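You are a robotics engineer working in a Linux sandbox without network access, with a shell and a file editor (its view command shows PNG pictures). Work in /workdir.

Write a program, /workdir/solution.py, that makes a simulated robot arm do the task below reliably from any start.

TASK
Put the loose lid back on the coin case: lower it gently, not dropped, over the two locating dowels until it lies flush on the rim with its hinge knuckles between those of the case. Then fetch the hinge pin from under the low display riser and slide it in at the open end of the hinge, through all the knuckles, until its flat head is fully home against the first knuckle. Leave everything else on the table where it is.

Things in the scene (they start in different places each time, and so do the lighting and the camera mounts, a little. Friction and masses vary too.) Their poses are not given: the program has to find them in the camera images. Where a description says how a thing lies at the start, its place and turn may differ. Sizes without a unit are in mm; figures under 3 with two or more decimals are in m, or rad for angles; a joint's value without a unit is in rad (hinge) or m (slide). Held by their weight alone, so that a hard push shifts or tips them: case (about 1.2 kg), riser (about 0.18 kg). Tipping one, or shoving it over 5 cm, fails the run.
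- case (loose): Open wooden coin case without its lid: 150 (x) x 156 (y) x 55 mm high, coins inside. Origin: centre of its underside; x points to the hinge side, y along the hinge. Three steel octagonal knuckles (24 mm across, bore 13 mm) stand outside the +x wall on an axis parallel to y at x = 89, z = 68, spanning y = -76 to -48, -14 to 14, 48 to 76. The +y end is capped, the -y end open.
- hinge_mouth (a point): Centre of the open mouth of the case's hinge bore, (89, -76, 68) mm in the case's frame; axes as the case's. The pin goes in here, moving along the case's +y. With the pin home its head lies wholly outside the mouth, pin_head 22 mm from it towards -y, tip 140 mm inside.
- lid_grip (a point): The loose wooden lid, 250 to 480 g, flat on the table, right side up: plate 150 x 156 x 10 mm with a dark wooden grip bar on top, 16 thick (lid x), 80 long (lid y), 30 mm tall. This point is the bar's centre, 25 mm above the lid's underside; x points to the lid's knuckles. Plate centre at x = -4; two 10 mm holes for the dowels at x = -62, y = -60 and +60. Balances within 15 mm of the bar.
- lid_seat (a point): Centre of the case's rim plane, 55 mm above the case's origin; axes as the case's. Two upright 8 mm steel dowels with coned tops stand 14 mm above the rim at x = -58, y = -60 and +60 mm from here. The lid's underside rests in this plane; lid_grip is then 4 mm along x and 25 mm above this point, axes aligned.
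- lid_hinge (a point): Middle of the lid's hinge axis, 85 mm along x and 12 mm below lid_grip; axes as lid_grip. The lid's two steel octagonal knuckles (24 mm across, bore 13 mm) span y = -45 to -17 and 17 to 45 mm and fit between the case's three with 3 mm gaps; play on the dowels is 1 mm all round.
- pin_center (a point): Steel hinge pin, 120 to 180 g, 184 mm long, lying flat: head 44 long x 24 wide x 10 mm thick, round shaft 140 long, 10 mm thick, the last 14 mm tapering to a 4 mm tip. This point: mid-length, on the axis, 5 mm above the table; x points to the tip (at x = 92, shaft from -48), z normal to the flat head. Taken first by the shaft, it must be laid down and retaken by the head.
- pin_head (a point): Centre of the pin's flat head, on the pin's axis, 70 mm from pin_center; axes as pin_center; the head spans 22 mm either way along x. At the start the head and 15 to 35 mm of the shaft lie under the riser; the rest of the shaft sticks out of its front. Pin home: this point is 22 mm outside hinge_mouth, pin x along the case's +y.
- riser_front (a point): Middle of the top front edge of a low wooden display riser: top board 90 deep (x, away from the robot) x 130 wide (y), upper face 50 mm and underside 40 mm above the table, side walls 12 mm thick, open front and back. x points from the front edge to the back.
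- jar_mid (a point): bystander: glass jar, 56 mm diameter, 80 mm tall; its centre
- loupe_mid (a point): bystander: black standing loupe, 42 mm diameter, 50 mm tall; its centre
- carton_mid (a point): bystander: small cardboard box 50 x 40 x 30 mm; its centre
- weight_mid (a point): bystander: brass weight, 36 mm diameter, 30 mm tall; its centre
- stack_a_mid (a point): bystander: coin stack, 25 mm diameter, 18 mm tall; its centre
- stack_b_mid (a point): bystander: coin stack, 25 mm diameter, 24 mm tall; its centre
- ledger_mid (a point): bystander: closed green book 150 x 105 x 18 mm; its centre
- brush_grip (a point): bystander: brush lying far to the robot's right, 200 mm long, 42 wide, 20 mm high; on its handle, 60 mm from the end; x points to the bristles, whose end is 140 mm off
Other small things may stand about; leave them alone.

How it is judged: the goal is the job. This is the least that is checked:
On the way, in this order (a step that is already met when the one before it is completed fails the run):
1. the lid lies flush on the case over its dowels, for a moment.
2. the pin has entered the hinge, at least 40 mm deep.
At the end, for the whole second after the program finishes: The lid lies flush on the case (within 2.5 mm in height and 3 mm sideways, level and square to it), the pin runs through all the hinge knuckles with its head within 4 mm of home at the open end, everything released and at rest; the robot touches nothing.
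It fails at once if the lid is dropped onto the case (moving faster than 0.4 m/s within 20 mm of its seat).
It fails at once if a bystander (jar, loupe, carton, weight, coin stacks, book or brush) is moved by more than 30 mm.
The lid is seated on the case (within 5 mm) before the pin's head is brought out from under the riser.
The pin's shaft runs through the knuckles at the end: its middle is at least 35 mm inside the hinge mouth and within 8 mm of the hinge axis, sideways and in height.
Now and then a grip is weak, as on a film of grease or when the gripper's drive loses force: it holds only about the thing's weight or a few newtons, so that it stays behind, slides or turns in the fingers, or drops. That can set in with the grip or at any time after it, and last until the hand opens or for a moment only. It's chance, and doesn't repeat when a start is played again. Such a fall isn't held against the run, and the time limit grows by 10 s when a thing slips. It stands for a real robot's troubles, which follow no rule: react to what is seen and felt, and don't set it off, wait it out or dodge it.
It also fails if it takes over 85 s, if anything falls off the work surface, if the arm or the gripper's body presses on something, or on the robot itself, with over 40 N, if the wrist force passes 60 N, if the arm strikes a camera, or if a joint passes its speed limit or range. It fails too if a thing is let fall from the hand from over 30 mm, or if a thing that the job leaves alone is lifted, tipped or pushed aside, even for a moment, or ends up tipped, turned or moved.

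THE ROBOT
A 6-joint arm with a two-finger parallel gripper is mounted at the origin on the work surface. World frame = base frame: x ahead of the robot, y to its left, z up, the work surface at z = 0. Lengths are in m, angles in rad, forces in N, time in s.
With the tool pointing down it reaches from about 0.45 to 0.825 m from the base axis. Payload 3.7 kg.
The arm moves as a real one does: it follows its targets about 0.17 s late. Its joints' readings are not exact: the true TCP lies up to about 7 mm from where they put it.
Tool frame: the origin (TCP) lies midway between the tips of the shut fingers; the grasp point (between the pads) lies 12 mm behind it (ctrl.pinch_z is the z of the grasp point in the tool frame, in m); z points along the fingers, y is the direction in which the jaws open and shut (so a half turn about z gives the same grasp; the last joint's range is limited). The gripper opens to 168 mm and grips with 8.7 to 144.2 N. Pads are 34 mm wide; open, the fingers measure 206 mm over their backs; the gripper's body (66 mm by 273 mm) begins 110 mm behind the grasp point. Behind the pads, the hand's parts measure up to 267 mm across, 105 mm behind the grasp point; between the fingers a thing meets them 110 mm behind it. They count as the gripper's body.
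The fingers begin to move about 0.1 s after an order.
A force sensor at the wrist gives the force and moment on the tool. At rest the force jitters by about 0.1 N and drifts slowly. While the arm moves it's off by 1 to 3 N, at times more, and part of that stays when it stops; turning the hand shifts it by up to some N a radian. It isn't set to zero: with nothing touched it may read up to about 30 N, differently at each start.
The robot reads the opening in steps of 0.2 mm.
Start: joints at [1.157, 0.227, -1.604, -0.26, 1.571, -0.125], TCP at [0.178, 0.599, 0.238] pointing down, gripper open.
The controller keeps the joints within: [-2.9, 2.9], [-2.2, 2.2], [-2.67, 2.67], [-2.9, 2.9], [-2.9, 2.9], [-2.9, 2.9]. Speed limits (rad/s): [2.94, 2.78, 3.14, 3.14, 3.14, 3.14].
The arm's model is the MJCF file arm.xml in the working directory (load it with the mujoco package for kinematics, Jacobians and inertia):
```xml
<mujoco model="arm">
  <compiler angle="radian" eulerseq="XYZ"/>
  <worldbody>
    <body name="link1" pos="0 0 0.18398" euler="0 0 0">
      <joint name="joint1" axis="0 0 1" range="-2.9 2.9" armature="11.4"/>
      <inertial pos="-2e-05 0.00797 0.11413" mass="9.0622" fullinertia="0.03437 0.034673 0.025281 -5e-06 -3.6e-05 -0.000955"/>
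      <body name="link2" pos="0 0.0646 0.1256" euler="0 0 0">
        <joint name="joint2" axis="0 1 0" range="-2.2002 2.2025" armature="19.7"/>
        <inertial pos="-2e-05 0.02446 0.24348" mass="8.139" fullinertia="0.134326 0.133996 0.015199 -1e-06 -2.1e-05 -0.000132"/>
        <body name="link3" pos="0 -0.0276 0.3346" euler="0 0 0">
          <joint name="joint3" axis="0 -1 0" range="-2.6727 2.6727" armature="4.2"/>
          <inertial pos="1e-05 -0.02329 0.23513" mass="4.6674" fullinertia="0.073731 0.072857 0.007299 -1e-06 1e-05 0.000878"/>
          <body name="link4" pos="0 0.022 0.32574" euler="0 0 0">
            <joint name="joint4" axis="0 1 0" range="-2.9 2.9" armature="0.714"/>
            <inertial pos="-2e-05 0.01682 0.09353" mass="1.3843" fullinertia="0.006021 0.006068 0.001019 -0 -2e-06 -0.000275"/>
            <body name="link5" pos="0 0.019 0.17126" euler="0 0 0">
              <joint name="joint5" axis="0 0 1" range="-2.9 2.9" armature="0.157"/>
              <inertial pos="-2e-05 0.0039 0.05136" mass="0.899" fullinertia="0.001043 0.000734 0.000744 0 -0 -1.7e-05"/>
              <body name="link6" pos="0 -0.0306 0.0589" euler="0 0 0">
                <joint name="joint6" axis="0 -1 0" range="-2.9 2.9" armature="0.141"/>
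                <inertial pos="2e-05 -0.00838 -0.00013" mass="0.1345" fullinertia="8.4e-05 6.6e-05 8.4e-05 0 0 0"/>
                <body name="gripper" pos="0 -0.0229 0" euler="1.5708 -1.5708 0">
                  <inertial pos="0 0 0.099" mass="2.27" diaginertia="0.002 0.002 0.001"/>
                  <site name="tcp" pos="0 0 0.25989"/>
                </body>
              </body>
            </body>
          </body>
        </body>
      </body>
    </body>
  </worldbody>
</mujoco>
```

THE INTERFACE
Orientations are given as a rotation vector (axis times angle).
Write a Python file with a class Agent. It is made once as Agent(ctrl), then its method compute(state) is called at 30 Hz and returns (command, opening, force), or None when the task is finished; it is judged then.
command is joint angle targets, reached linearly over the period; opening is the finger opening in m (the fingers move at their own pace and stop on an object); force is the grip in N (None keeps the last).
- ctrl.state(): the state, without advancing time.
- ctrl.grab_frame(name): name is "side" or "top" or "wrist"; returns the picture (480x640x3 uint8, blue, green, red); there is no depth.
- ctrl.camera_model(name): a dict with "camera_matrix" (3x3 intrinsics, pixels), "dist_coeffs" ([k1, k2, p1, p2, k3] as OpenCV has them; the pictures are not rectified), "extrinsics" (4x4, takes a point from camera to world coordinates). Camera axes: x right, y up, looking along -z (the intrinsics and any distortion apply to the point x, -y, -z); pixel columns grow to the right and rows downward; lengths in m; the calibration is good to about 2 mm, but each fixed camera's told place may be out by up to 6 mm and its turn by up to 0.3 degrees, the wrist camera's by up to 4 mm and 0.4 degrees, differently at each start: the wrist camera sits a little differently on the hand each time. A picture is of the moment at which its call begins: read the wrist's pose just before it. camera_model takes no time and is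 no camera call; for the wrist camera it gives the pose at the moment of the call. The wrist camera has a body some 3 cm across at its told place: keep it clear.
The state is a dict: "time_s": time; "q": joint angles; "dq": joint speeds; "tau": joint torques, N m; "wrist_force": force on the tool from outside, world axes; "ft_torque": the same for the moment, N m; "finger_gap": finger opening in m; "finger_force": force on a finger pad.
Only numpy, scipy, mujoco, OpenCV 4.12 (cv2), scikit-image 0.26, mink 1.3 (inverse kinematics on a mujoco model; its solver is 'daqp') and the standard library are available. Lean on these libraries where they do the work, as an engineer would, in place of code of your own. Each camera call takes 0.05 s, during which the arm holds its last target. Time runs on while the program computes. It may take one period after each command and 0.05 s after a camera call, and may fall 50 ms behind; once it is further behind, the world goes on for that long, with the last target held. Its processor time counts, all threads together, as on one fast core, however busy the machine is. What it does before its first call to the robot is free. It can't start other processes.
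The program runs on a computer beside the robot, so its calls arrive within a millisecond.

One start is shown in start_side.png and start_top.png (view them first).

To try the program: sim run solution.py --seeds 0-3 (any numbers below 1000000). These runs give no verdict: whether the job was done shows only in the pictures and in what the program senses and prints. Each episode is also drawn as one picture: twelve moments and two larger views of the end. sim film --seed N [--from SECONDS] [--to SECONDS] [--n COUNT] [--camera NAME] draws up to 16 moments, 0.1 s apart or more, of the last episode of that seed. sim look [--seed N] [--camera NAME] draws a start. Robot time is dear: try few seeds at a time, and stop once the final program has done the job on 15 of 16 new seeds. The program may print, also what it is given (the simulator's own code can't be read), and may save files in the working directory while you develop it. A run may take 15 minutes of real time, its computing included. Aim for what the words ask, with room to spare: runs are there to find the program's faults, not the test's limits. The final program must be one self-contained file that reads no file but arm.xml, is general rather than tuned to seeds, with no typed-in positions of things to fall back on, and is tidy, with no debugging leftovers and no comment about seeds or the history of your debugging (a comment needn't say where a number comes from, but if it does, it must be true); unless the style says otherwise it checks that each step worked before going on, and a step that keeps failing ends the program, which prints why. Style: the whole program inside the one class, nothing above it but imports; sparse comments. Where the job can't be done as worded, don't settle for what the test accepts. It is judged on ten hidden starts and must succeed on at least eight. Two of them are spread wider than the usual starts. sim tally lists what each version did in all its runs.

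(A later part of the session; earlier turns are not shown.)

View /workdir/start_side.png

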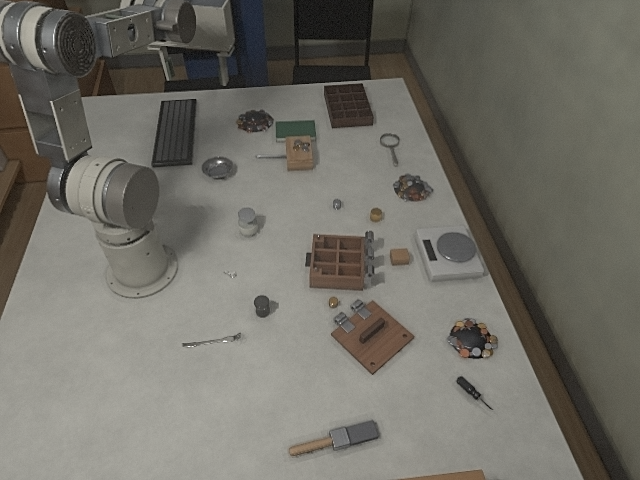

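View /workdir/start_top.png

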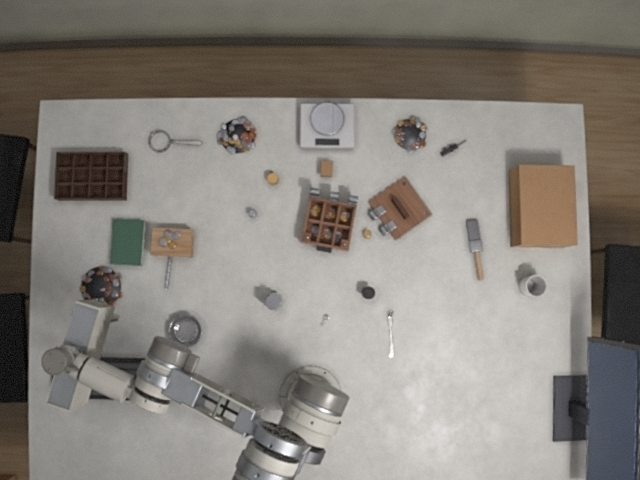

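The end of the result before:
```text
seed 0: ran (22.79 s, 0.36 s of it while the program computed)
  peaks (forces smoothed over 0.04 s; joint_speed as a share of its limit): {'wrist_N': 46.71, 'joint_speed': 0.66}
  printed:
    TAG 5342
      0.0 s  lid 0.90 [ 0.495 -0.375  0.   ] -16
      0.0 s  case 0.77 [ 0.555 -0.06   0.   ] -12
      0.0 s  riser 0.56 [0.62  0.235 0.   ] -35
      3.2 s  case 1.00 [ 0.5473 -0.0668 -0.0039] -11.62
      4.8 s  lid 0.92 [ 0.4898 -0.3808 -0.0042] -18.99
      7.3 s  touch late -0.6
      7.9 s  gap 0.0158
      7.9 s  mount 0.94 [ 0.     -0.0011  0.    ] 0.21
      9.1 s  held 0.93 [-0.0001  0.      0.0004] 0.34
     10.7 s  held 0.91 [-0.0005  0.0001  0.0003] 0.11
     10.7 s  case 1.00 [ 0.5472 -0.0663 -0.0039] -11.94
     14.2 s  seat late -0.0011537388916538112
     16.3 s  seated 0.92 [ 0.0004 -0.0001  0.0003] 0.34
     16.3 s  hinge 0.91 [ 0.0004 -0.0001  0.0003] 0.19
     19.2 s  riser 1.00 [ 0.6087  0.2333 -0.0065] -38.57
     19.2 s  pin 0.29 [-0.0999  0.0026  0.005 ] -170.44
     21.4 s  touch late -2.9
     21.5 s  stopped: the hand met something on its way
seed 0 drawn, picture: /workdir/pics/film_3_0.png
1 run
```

```bash
cd /workdir; cat > lg.py <<'E'
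import pickle,sys,numpy as np
np.set_printoptions(precision=2,suppress=True,linewidth=220,floatmode='fixed')
sh,L=pickle.load(open(f'd/{sys.argv[1]}.pkl','rb')); a,b=float(sys.argv[2]),float(sys.argv[3]); k=int(sys.argv[4]) if len(sys.argv)>4 else 1
M=L[(L[:,0]>=a)&(L[:,0]<=b)]; z=M[:3,7:13].mean(0)
for r in M[::k]: print('%.2f'%r[0],r[1:4]*1e3,(r[4:7]-r[1:4])*1e3,r[7:10]-z[:3],r[10:13]-z[3:],'%.1f %.0f'%(r[13]*1e3,r[14]))
E
cat > sh.py <<'E'
import pickle,sys,numpy as np,cv2
sh,L=pickle.load(open(f'd/{sys.argv[1]}.pkl','rb'))
idx=eval(sys.argv[2]) if len(sys.argv)>2 else range(1,len(sh))
ims=[]
for i in idx:
    im=sh[i]['im'].copy(); cv2.putText(im,'%d t=%.1f'%(i,sh[i]['t']),(5,470),0,.8,(0,0,255),2); ims.append(im)
while len(ims)%3: ims.append(0*ims[0])
cv2.imwrite('m.png',np.vstack([np.hstack(ims[i:i+3]) for i in range(0,len(ims),3)]))
E
python lg.py 5342 6.4 8.3; echo; python lg.py 5342 12.3 14.8 2; echo; python lg.py 5342 20.7 22; python sh.py 5342
```

View /workdir/m.png

```text
6.41 [ 493.49 -381.88   12.50] [ 0.51 -1.03  2.63] [ 0.16 -0.13 -0.29] [-0.00  0.01  0.01] 40.0 0
6.44 [ 493.47 -381.83   12.17] [ 0.59 -1.07  2.98] [-0.06 -0.03 -0.11] [-0.00 -0.00  0.00] 40.0 0
6.47 [ 493.44 -381.78   11.83] [ 0.66 -1.09  3.24] [-0.10  0.16  0.40] [ 0.00 -0.01 -0.01] 40.0 0
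6.51 [ 493.41 -381.74   11.53] [ 0.70 -1.06  3.33] [-0.46 -0.43  0.11] [-0.01 -0.00 -0.01] 40.0 0
6.54 [ 493.38 -381.70   11.26] [ 0.69 -0.98  3.24] [-0.23 -0.40  0.18] [-0.01  0.00 -0.00] 40.0 0
6.58 [ 493.35 -381.68   11.00] [ 0.63 -0.85  3.02] [-0.30 -0.26 -0.01] [ 0.01  0.00 -0.00] 40.0 0
6.61 [ 493.34 -381.66   10.73] [ 0.53 -0.68  2.73] [-0.09 -0.07 -0.20] [-0.00 -0.00 -0.00] 40.0 0
6.64 [ 493.33 -381.66   10.46] [ 0.41 -0.50  2.42] [ 0.10 -0.22  0.11] [ 0.01  0.01 -0.00] 40.0 0
6.67 [ 493.33 -381.67   10.20] [ 0.28 -0.33  2.13] [-0.07  0.07  0.10] [ 0.01  0.01 -0.01] 40.0 0
6.71 [ 493.34 -381.68    9.93] [ 0.16 -0.18  1.88] [ 0.20  0.21 -0.14] [ 0.01  0.00 -0.01] 40.0 0
6.74 [ 493.35 -381.70    9.66] [ 0.07 -0.07  1.72] [-0.16  0.09 -0.17] [-0.00  0.02 -0.01] 40.0 0
6.78 [ 493.36 -381.72    9.40] [0.01 0.02 1.61] [-0.30 -0.16 -0.27] [ 0.01  0.02 -0.00] 40.0 0
6.81 [ 493.38 -381.75    9.13] [-0.03  0.06  1.56] [-0.13 -0.34 -0.31] [ 0.00  0.02 -0.01] 40.0 0
6.84 [ 493.39 -381.77    8.86] [-0.04  0.09  1.55] [-0.22 -0.02 -0.21] [-0.01  0.01 -0.01] 40.0 0
6.88 [ 493.41 -381.80    8.60] [-0.04  0.09  1.56] [-0.20 -0.09  0.02] [ 0.01  0.01 -0.01] 40.0 0
6.91 [ 493.42 -381.82    8.33] [-0.04  0.10  1.58] [-0.50  0.28  0.15] [ 0.00  0.01 -0.01] 40.0 0
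6.94 [ 493.43 -381.84    8.06] [-0.05  0.12  1.57] [-0.18  0.09  0.10] [ 0.00 -0.00 -0.01] 40.0 0
6.97 [ 493.45 -381.87    7.80] [-0.06  0.14  1.56] [-0.21  0.04  0.17] [0.00 0.01 0.00] 40.0 0
7.01 [ 493.46 -381.89    7.53] [-0.09  0.17  1.54] [-0.25 -0.28  0.07] [-0.01  0.01 -0.01] 40.0 0
7.04 [ 493.47 -381.91    7.26] [-0.11  0.20  1.50] [-0.19 -0.13  0.06] [-0.01  0.00  0.00] 40.0 0
7.08 [ 493.49 -381.94    7.00] [-0.14  0.24  1.47] [-0.18 -0.08  0.10] [ 0.01  0.01 -0.00] 40.0 0
7.11 [ 493.51 -381.96    6.73] [-0.17  0.27  1.43] [-0.46  0.26  0.04] [ 0.00  0.01 -0.01] 40.0 0
7.14 [ 493.52 -381.99    6.46] [-0.19  0.31  1.39] [-0.20  0.15  0.50] [ 0.00  0.02 -0.00] 40.0 0
7.17 [ 493.54 -382.01    6.20] [-0.22  0.35  1.36] [-0.36  0.31  0.09] [ 0.01  0.01 -0.01] 40.0 0
7.21 [ 493.56 -382.04    5.93] [-0.25  0.38  1.33] [-0.24  0.11  0.08] [-0.00  0.00 -0.01] 40.0 0
7.24 [ 493.58 -382.07    5.66] [-0.28  0.42  1.29] [ 0.30  0.23 -0.36] [ 0.01 -0.01 -0.01] 40.0 0
7.28 [ 493.60 -382.09    5.40] [-0.31  0.46  1.25] [ 0.18 -0.03 -0.39] [ 0.00 -0.00 -0.00] 40.0 0
7.31 [ 493.60 -382.09    6.46] [-0.26  0.40 -0.00] [-2.57  2.83 11.04] [ 0.87  1.08 -0.04] 40.0 6
7.34 [ 493.60 -382.10    6.58] [-0.07  0.15 -0.10] [-1.64  1.73 11.89] [ 0.78  0.95 -0.03] 40.0 6
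7.38 [ 493.60 -382.10    7.06] [ 0.07 -0.02 -0.57] [-1.75  2.25 12.79] [ 0.85  1.02 -0.02] 40.0 6
7.41 [ 493.60 -382.10    7.53] [ 0.14 -0.11 -1.04] [-2.44  2.18 13.11] [ 0.88  1.04 -0.01] 40.0 7
7.44 [ 493.60 -382.10    7.66] [ 0.16 -0.13 -1.15] [-2.12  1.77  9.98] [ 0.71  0.88 -0.01] 40.0 5
7.47 [ 493.60 -382.10    7.66] [ 0.16 -0.13 -1.15] [-1.93  1.81  9.76] [ 0.72  0.88 -0.01] 40.0 5
7.51 [ 493.60 -382.10    7.66] [ 0.14 -0.11 -1.13] [ 0.32 -0.59  5.82] [-0.07  0.07  0.04] 40.0 3
7.54 [ 493.60 -382.10    7.66] [ 0.06 -0.02 -1.11] [ 1.40 -0.55  2.16] [-0.21 -0.23  0.01] 40.0 1
7.58 [ 493.60 -382.10    7.66] [-0.07  0.11 -1.12] [ 1.00 -0.66  0.97] [-0.19 -0.19  0.01] 40.0 1
7.61 [ 493.60 -382.10    7.66] [-0.32  0.22 -1.17] [-2.03  0.34  2.07] [ 0.13  0.53 -0.02] 38.2 2
7.64 [ 493.60 -382.10    7.66] [-0.44  0.32 -1.16] [-0.10  0.33 -0.19] [ 0.05  0.09 -0.01] 34.7 0
7.67 [ 493.60 -382.10    7.66] [-0.48  0.36 -1.09] [ 0.10 -0.02 -0.16] [-0.01 -0.02 -0.01] 30.3 0
7.71 [ 493.60 -382.10    7.66] [-0.49  0.36 -1.00] [ 0.14  0.04 -0.18] [-0.02 -0.01 -0.02] 25.7 0
7.74 [ 493.60 -382.10    7.66] [-0.48  0.36 -0.92] [ 0.24  0.13 -0.23] [-0.01 -0.03 -0.01] 20.7 0
7.78 [ 493.60 -382.10    7.66] [-0.44  0.34 -0.81] [-2.36  3.62  4.75] [1.15 1.71 0.02] 15.8 52
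7.81 [ 493.60 -382.10    7.66] [-0.46  0.35 -0.76] [ 0.27 -0.11 -0.02] [0.04 0.41 0.02] 15.8 70
7.84 [ 493.60 -382.10    7.66] [-0.47  0.35 -0.72] [ 0.04 -0.33 -0.71] [0.00 0.39 0.01] 15.8 70
7.88 [ 493.60 -382.10    7.72] [-0.48  0.36 -0.76] [-0.04 -0.11 -1.59] [-0.01  0.35  0.02] 15.8 70
7.96 [ 493.60 -382.10    8.13] [-0.48  0.36 -1.13] [-0.23 -0.16 -2.21] [0.02 0.32 0.02] 15.8 70
7.99 [ 493.60 -382.10    9.16] [-0.47  0.36 -2.15] [-0.19 -0.12 -2.59] [0.05 0.29 0.01] 15.8 70
8.03 [ 493.60 -382.10   11.01] [-0.47  0.36 -3.97] [-0.00 -0.10 -2.93] [ 0.05  0.24 -0.01] 15.8 70
8.06 [ 493.60 -382.10   13.78] [-0.48  0.38 -6.70] [ 0.54 -0.21 -4.01] [-0.04  0.06  0.01] 15.8 70
8.09 [ 493.60 -382.10   17.55] [ -0.56   0.45 -10.38] [ 0.38  0.18 -4.78] [-0.02 -0.00 -0.01] 15.8 70
8.12 [ 493.60 -382.10   22.31] [ -0.72   0.62 -14.89] [ 0.09  0.02 -5.26] [-0.02  0.00 -0.01] 15.8 70
8.16 [ 493.60 -382.10   28.01] [ -0.95   0.85 -20.00] [-0.21 -0.33 -6.01] [-0.03  0.03 -0.02] 15.8 70
8.19 [ 493.60 -382.10   34.56] [ -1.18   1.12 -25.38] [-0.01  0.32 -6.25] [-0.02  0.02  0.00] 15.8 70
8.22 [ 493.60 -382.10   41.83] [ -1.38   1.38 -30.70] [-0.54  0.24 -6.38] [ 0.00  0.05 -0.01] 15.8 70
8.26 [ 493.60 -382.10   49.67] [ -1.53   1.54 -35.62] [ 0.61 -0.33 -7.48] [ 0.01  0.04 -0.01] 15.8 70
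8.29 [ 493.60 -382.10   57.90] [ -1.57   1.59 -39.85] [ 0.59 -0.08 -7.67] [-0.01  0.04 -0.00] 15.8 70

12.32 [551.25 -66.15  85.57] [ 0.36 -0.64  3.25] [-0.11  0.09 -0.14] [0.00 0.01 0.00] 15.8 70
12.39 [551.18 -66.09  84.23] [ 0.69 -0.68  4.46] [-0.08 -0.03  0.25] [ 0.00 -0.00  0.01] 15.8 70
12.46 [551.11 -66.05  82.90] [ 0.78 -0.58  4.84] [-0.26  0.11  0.29] [ 0.00 -0.03  0.00] 15.8 70
12.53 [551.05 -66.03  81.57] [ 0.55 -0.38  4.54] [ 0.10  0.35 -0.19] [-0.00 -0.01 -0.00] 15.8 70
12.59 [551.05 -66.04  80.23] [ 0.22 -0.18  4.07] [-0.04  0.30 -0.38] [ 0.02 -0.02  0.01] 15.8 70
12.66 [551.07 -66.06  78.90] [-0.03 -0.03  3.75] [ 0.42 -0.28 -0.03] [ 0.01 -0.01 -0.00] 15.8 70
12.72 [551.10 -66.09  77.57] [-0.12  0.04  3.67] [ 0.05 -0.10 -0.06] [ 0.02 -0.01  0.01] 15.8 70
12.79 [551.13 -66.12  76.23] [-0.11  0.07  3.71] [ 0.13  0.26 -0.29] [ 0.02 -0.02 -0.01] 15.8 70
12.86 [551.16 -66.15  74.90] [-0.07  0.08  3.78] [ 0.06 -0.39 -0.28] [-0.01 -0.03  0.00] 15.8 70
12.93 [551.18 -66.18  73.57] [-0.05  0.09  3.81] [ 0.28 -0.67 -0.32] [-0.01 -0.02  0.01] 15.8 70
12.99 [551.19 -66.20  72.23] [-0.03  0.11  3.81] [ 0.22 -0.81  0.06] [ 0.00 -0.01  0.00] 15.8 70
13.06 [551.20 -66.23  70.90] [-0.03  0.13  3.80] [ 0.39 -0.27 -0.07] [-0.00 -0.04  0.00] 15.8 70
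13.12 [551.21 -66.26  69.70] [-0.02  0.16  3.67] [ 0.02 -0.28  0.26] [-0.00 -0.02  0.01] 15.8 70
13.19 [551.22 -66.28  68.72] [-0.02  0.18  3.31] [ 0.27 -0.03 -0.01] [ 0.01 -0.01  0.01] 15.8 70
13.26 [551.23 -66.31  67.93] [-0.04  0.21  2.79] [ 0.04 -0.29 -0.44] [-0.01 -0.02  0.01] 15.8 70
13.32 [551.24 -66.33  67.29] [-0.09  0.24  2.25] [-0.05 -0.77 -0.38] [-0.00 -0.00  0.00] 15.8 70
13.39 [551.26 -66.36  66.75] [-0.11  0.27  1.81] [ 0.22 -0.34 -0.21] [0.00 0.01 0.01] 15.8 70
13.46 [551.27 -66.38  66.22] [-0.09  0.29  1.60] [-0.36  0.11 -0.10] [0.02 0.01 0.01] 15.8 70
13.53 [551.27 -66.41  65.69] [-0.03  0.29  1.56] [-0.25  0.02 -0.09] [ 0.02 -0.01  0.00] 15.8 70
13.59 [551.27 -66.43  65.15] [0.05 0.30 1.61] [ 0.07 -0.21 -0.38] [ 0.00 -0.02  0.00] 15.8 70
13.66 [551.26 -66.45  64.62] [0.11 0.30 1.65] [ 0.16 -0.57 -0.20] [-0.01 -0.01  0.02] 15.8 70
13.72 [551.25 -66.47  64.09] [0.13 0.32 1.66] [-0.29 -0.38 -0.26] [ 0.00 -0.02  0.00] 15.8 70
13.79 [551.24 -66.49  63.55] [0.12 0.34 1.63] [-0.06 -0.56 -0.12] [ 0.00 -0.02  0.00] 15.8 70
13.86 [551.23 -66.51  63.02] [0.10 0.34 1.59] [-0.18 -0.24 -0.12] [ 0.01 -0.01 -0.00] 15.8 70
13.93 [551.22 -66.52  62.49] [0.07 0.26 1.57] [-0.03 -0.45  0.14] [ 0.01 -0.00 -0.00] 15.8 70
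13.99 [551.22 -66.52  61.95] [0.04 0.17 1.55] [-0.32 -0.11  0.44] [0.02 0.01 0.00] 15.8 70
14.06 [551.21 -66.50  61.42] [0.22 0.01 1.71] [-0.70  0.74  3.23] [-0.12 -0.04 -0.02] 15.8 70
14.12 [551.16 -66.46  60.89] [ 0.58 -0.23  2.05] [-0.66  0.39  4.94] [-0.26 -0.14 -0.01] 15.8 70
14.19 [551.13 -66.43  62.72] [ 0.87 -0.43  0.00] [-5.65  1.05 14.28] [-0.10  1.02  0.14] 15.8 70
14.26 [551.13 -66.43  62.72] [ 1.26 -0.55 -0.02] [-6.71  1.42 18.63] [0.02 1.46 0.01] 15.8 70
14.32 [551.13 -66.43  62.72] [ 1.26 -0.56  0.01] [-1.43  0.28 10.36] [-0.34  0.08  0.03] 15.8 70
14.39 [551.13 -66.43  62.72] [ 1.03 -0.49  0.05] [ 0.96 -0.50  6.27] [-0.45 -0.65  0.03] 15.8 70
14.46 [551.13 -66.43  62.72] [ 0.74 -0.42  0.06] [ 1.13 -0.76  6.37] [-0.47 -0.73  0.03] 15.8 70
14.53 [551.13 -66.43  62.72] [ 0.55 -0.36  0.10] [ 0.96 -0.59  6.57] [-0.45 -0.70  0.03] 15.8 70
14.59 [551.13 -66.43  62.72] [ 0.03 -0.21 -0.22] [-0.04 -0.15  3.58] [-0.01 -0.02  0.01] 21.0 0
14.66 [551.13 -66.43  62.72] [-0.19 -0.15 -0.39] [-0.16 -0.37  3.82] [ 0.02 -0.04  0.00] 27.4 0
14.72 [551.13 -66.43  62.72] [-0.20 -0.15 -0.36] [ 0.08 -0.45  3.96] [ 0.00 -0.05  0.00] 29.3 0
14.79 [551.13 -66.43  62.72] [-0.16 -0.10 -0.28] [ 0.12 -0.41  3.99] [ 0.01 -0.06  0.01] 29.7 0

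20.73 [551.16 287.06  -0.48] [0.54 0.58 1.74] [-0.14  0.18 -0.16] [ 0.01 -0.01 -0.00] 23.9 0
20.76 [551.16 287.06  -0.48] [0.68 0.62 1.88] [0.18 0.00 0.18] [-0.01 -0.00  0.00] 23.9 0
20.79 [551.12 287.02  -0.59] [0.79 0.64 2.03] [-0.04 -0.18 -0.02] [-0.00  0.01  0.00] 23.9 0
20.82 [551.07 286.99  -0.81] [0.90 0.65 2.29] [-0.17 -0.22  0.24] [-0.01  0.01  0.02] 23.9 0
20.86 [551.02 286.95  -1.08] [1.00 0.65 2.57] [ 0.05 -0.23  0.28] [-0.01  0.01  0.01] 23.9 0
20.89 [550.96 286.92  -1.35] [1.11 0.65 2.86] [-0.11 -0.34  0.13] [ 0.00  0.02 -0.00] 23.9 0
20.93 [550.91 286.89  -1.61] [1.24 0.66 3.12] [-0.29  0.01 -0.04] [-0.00  0.01  0.00] 23.9 0
20.96 [550.84 286.87  -1.88] [1.36 0.66 3.30] [ 0.10 -0.08  0.38] [ 0.00  0.00 -0.00] 23.9 0
20.99 [550.78 286.84  -2.15] [1.43 0.66 3.36] [ 0.00 -0.15  0.47] [ 0.00 -0.00 -0.00] 23.9 0
21.02 [550.72 286.82  -2.41] [1.41 0.62 3.27] [-0.15  0.24  0.36] [-0.00  0.01  0.01] 23.9 0
21.06 [550.67 286.80  -2.68] [1.28 0.54 3.05] [-0.14 -0.44  0.19] [-0.01  0.01 -0.00] 23.9 0
21.09 [550.64 286.79  -2.95] [1.08 0.44 2.77] [ 0.47 -0.25  0.08] [-0.02  0.00  0.01] 23.9 0
21.12 [550.62 286.79  -3.21] [0.85 0.33 2.47] [0.05 0.06 0.18] [-0.01  0.02  0.00] 23.9 0
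21.16 [550.62 286.79  -3.48] [0.62 0.23 2.20] [ 0.15 -0.23  0.01] [-0.01  0.01  0.01] 23.9 0
21.19 [550.63 286.80  -3.75] [0.42 0.14 1.98] [ 0.24 -0.17  0.37] [ 0.00  0.00 -0.00] 23.9 0
21.23 [550.64 286.81  -4.01] [0.26 0.08 1.82] [ 0.53 -0.33  0.20] [-0.01  0.00 -0.00] 23.9 0
21.26 [550.66 286.82  -4.28] [0.14 0.03 1.71] [ 0.33 -0.17  0.26] [-0.00  0.00 -0.00] 23.9 0
21.29 [550.69 286.83  -4.55] [ 0.06 -0.01  1.65] [ 0.11  0.41 -0.11] [ 0.01  0.00 -0.01] 23.9 0
21.32 [550.71 286.85  -4.81] [ 0.01 -0.03  1.62] [ 0.00 -0.02 -0.05] [-0.00  0.02  0.01] 23.9 0
21.36 [550.74 286.86  -5.08] [-0.02 -0.04  1.62] [-0.07  0.15  0.69] [-0.00  0.00  0.00] 23.9 0
21.39 [550.74 286.86  -3.59] [ 0.06 -0.02  0.00] [-15.70  -5.54  25.96] [-2.08  4.83 -0.22] 24.1 13
21.43 [550.78 286.88  -3.47] [ 0.07  0.00 -0.17] [-26.72  -8.51  39.70] [-3.25  8.24 -0.43] 24.1 20
21.46 [550.88 286.91  -3.63] [0.00 0.00 0.00] [-28.66  -8.19  40.16] [-3.19  8.74 -0.47] 24.1 20
21.49 [550.88 286.91  -3.63] [0.00 0.01 0.01] [-27.42  -7.45  39.49] [-2.93  8.36 -0.46] 24.1 20
```

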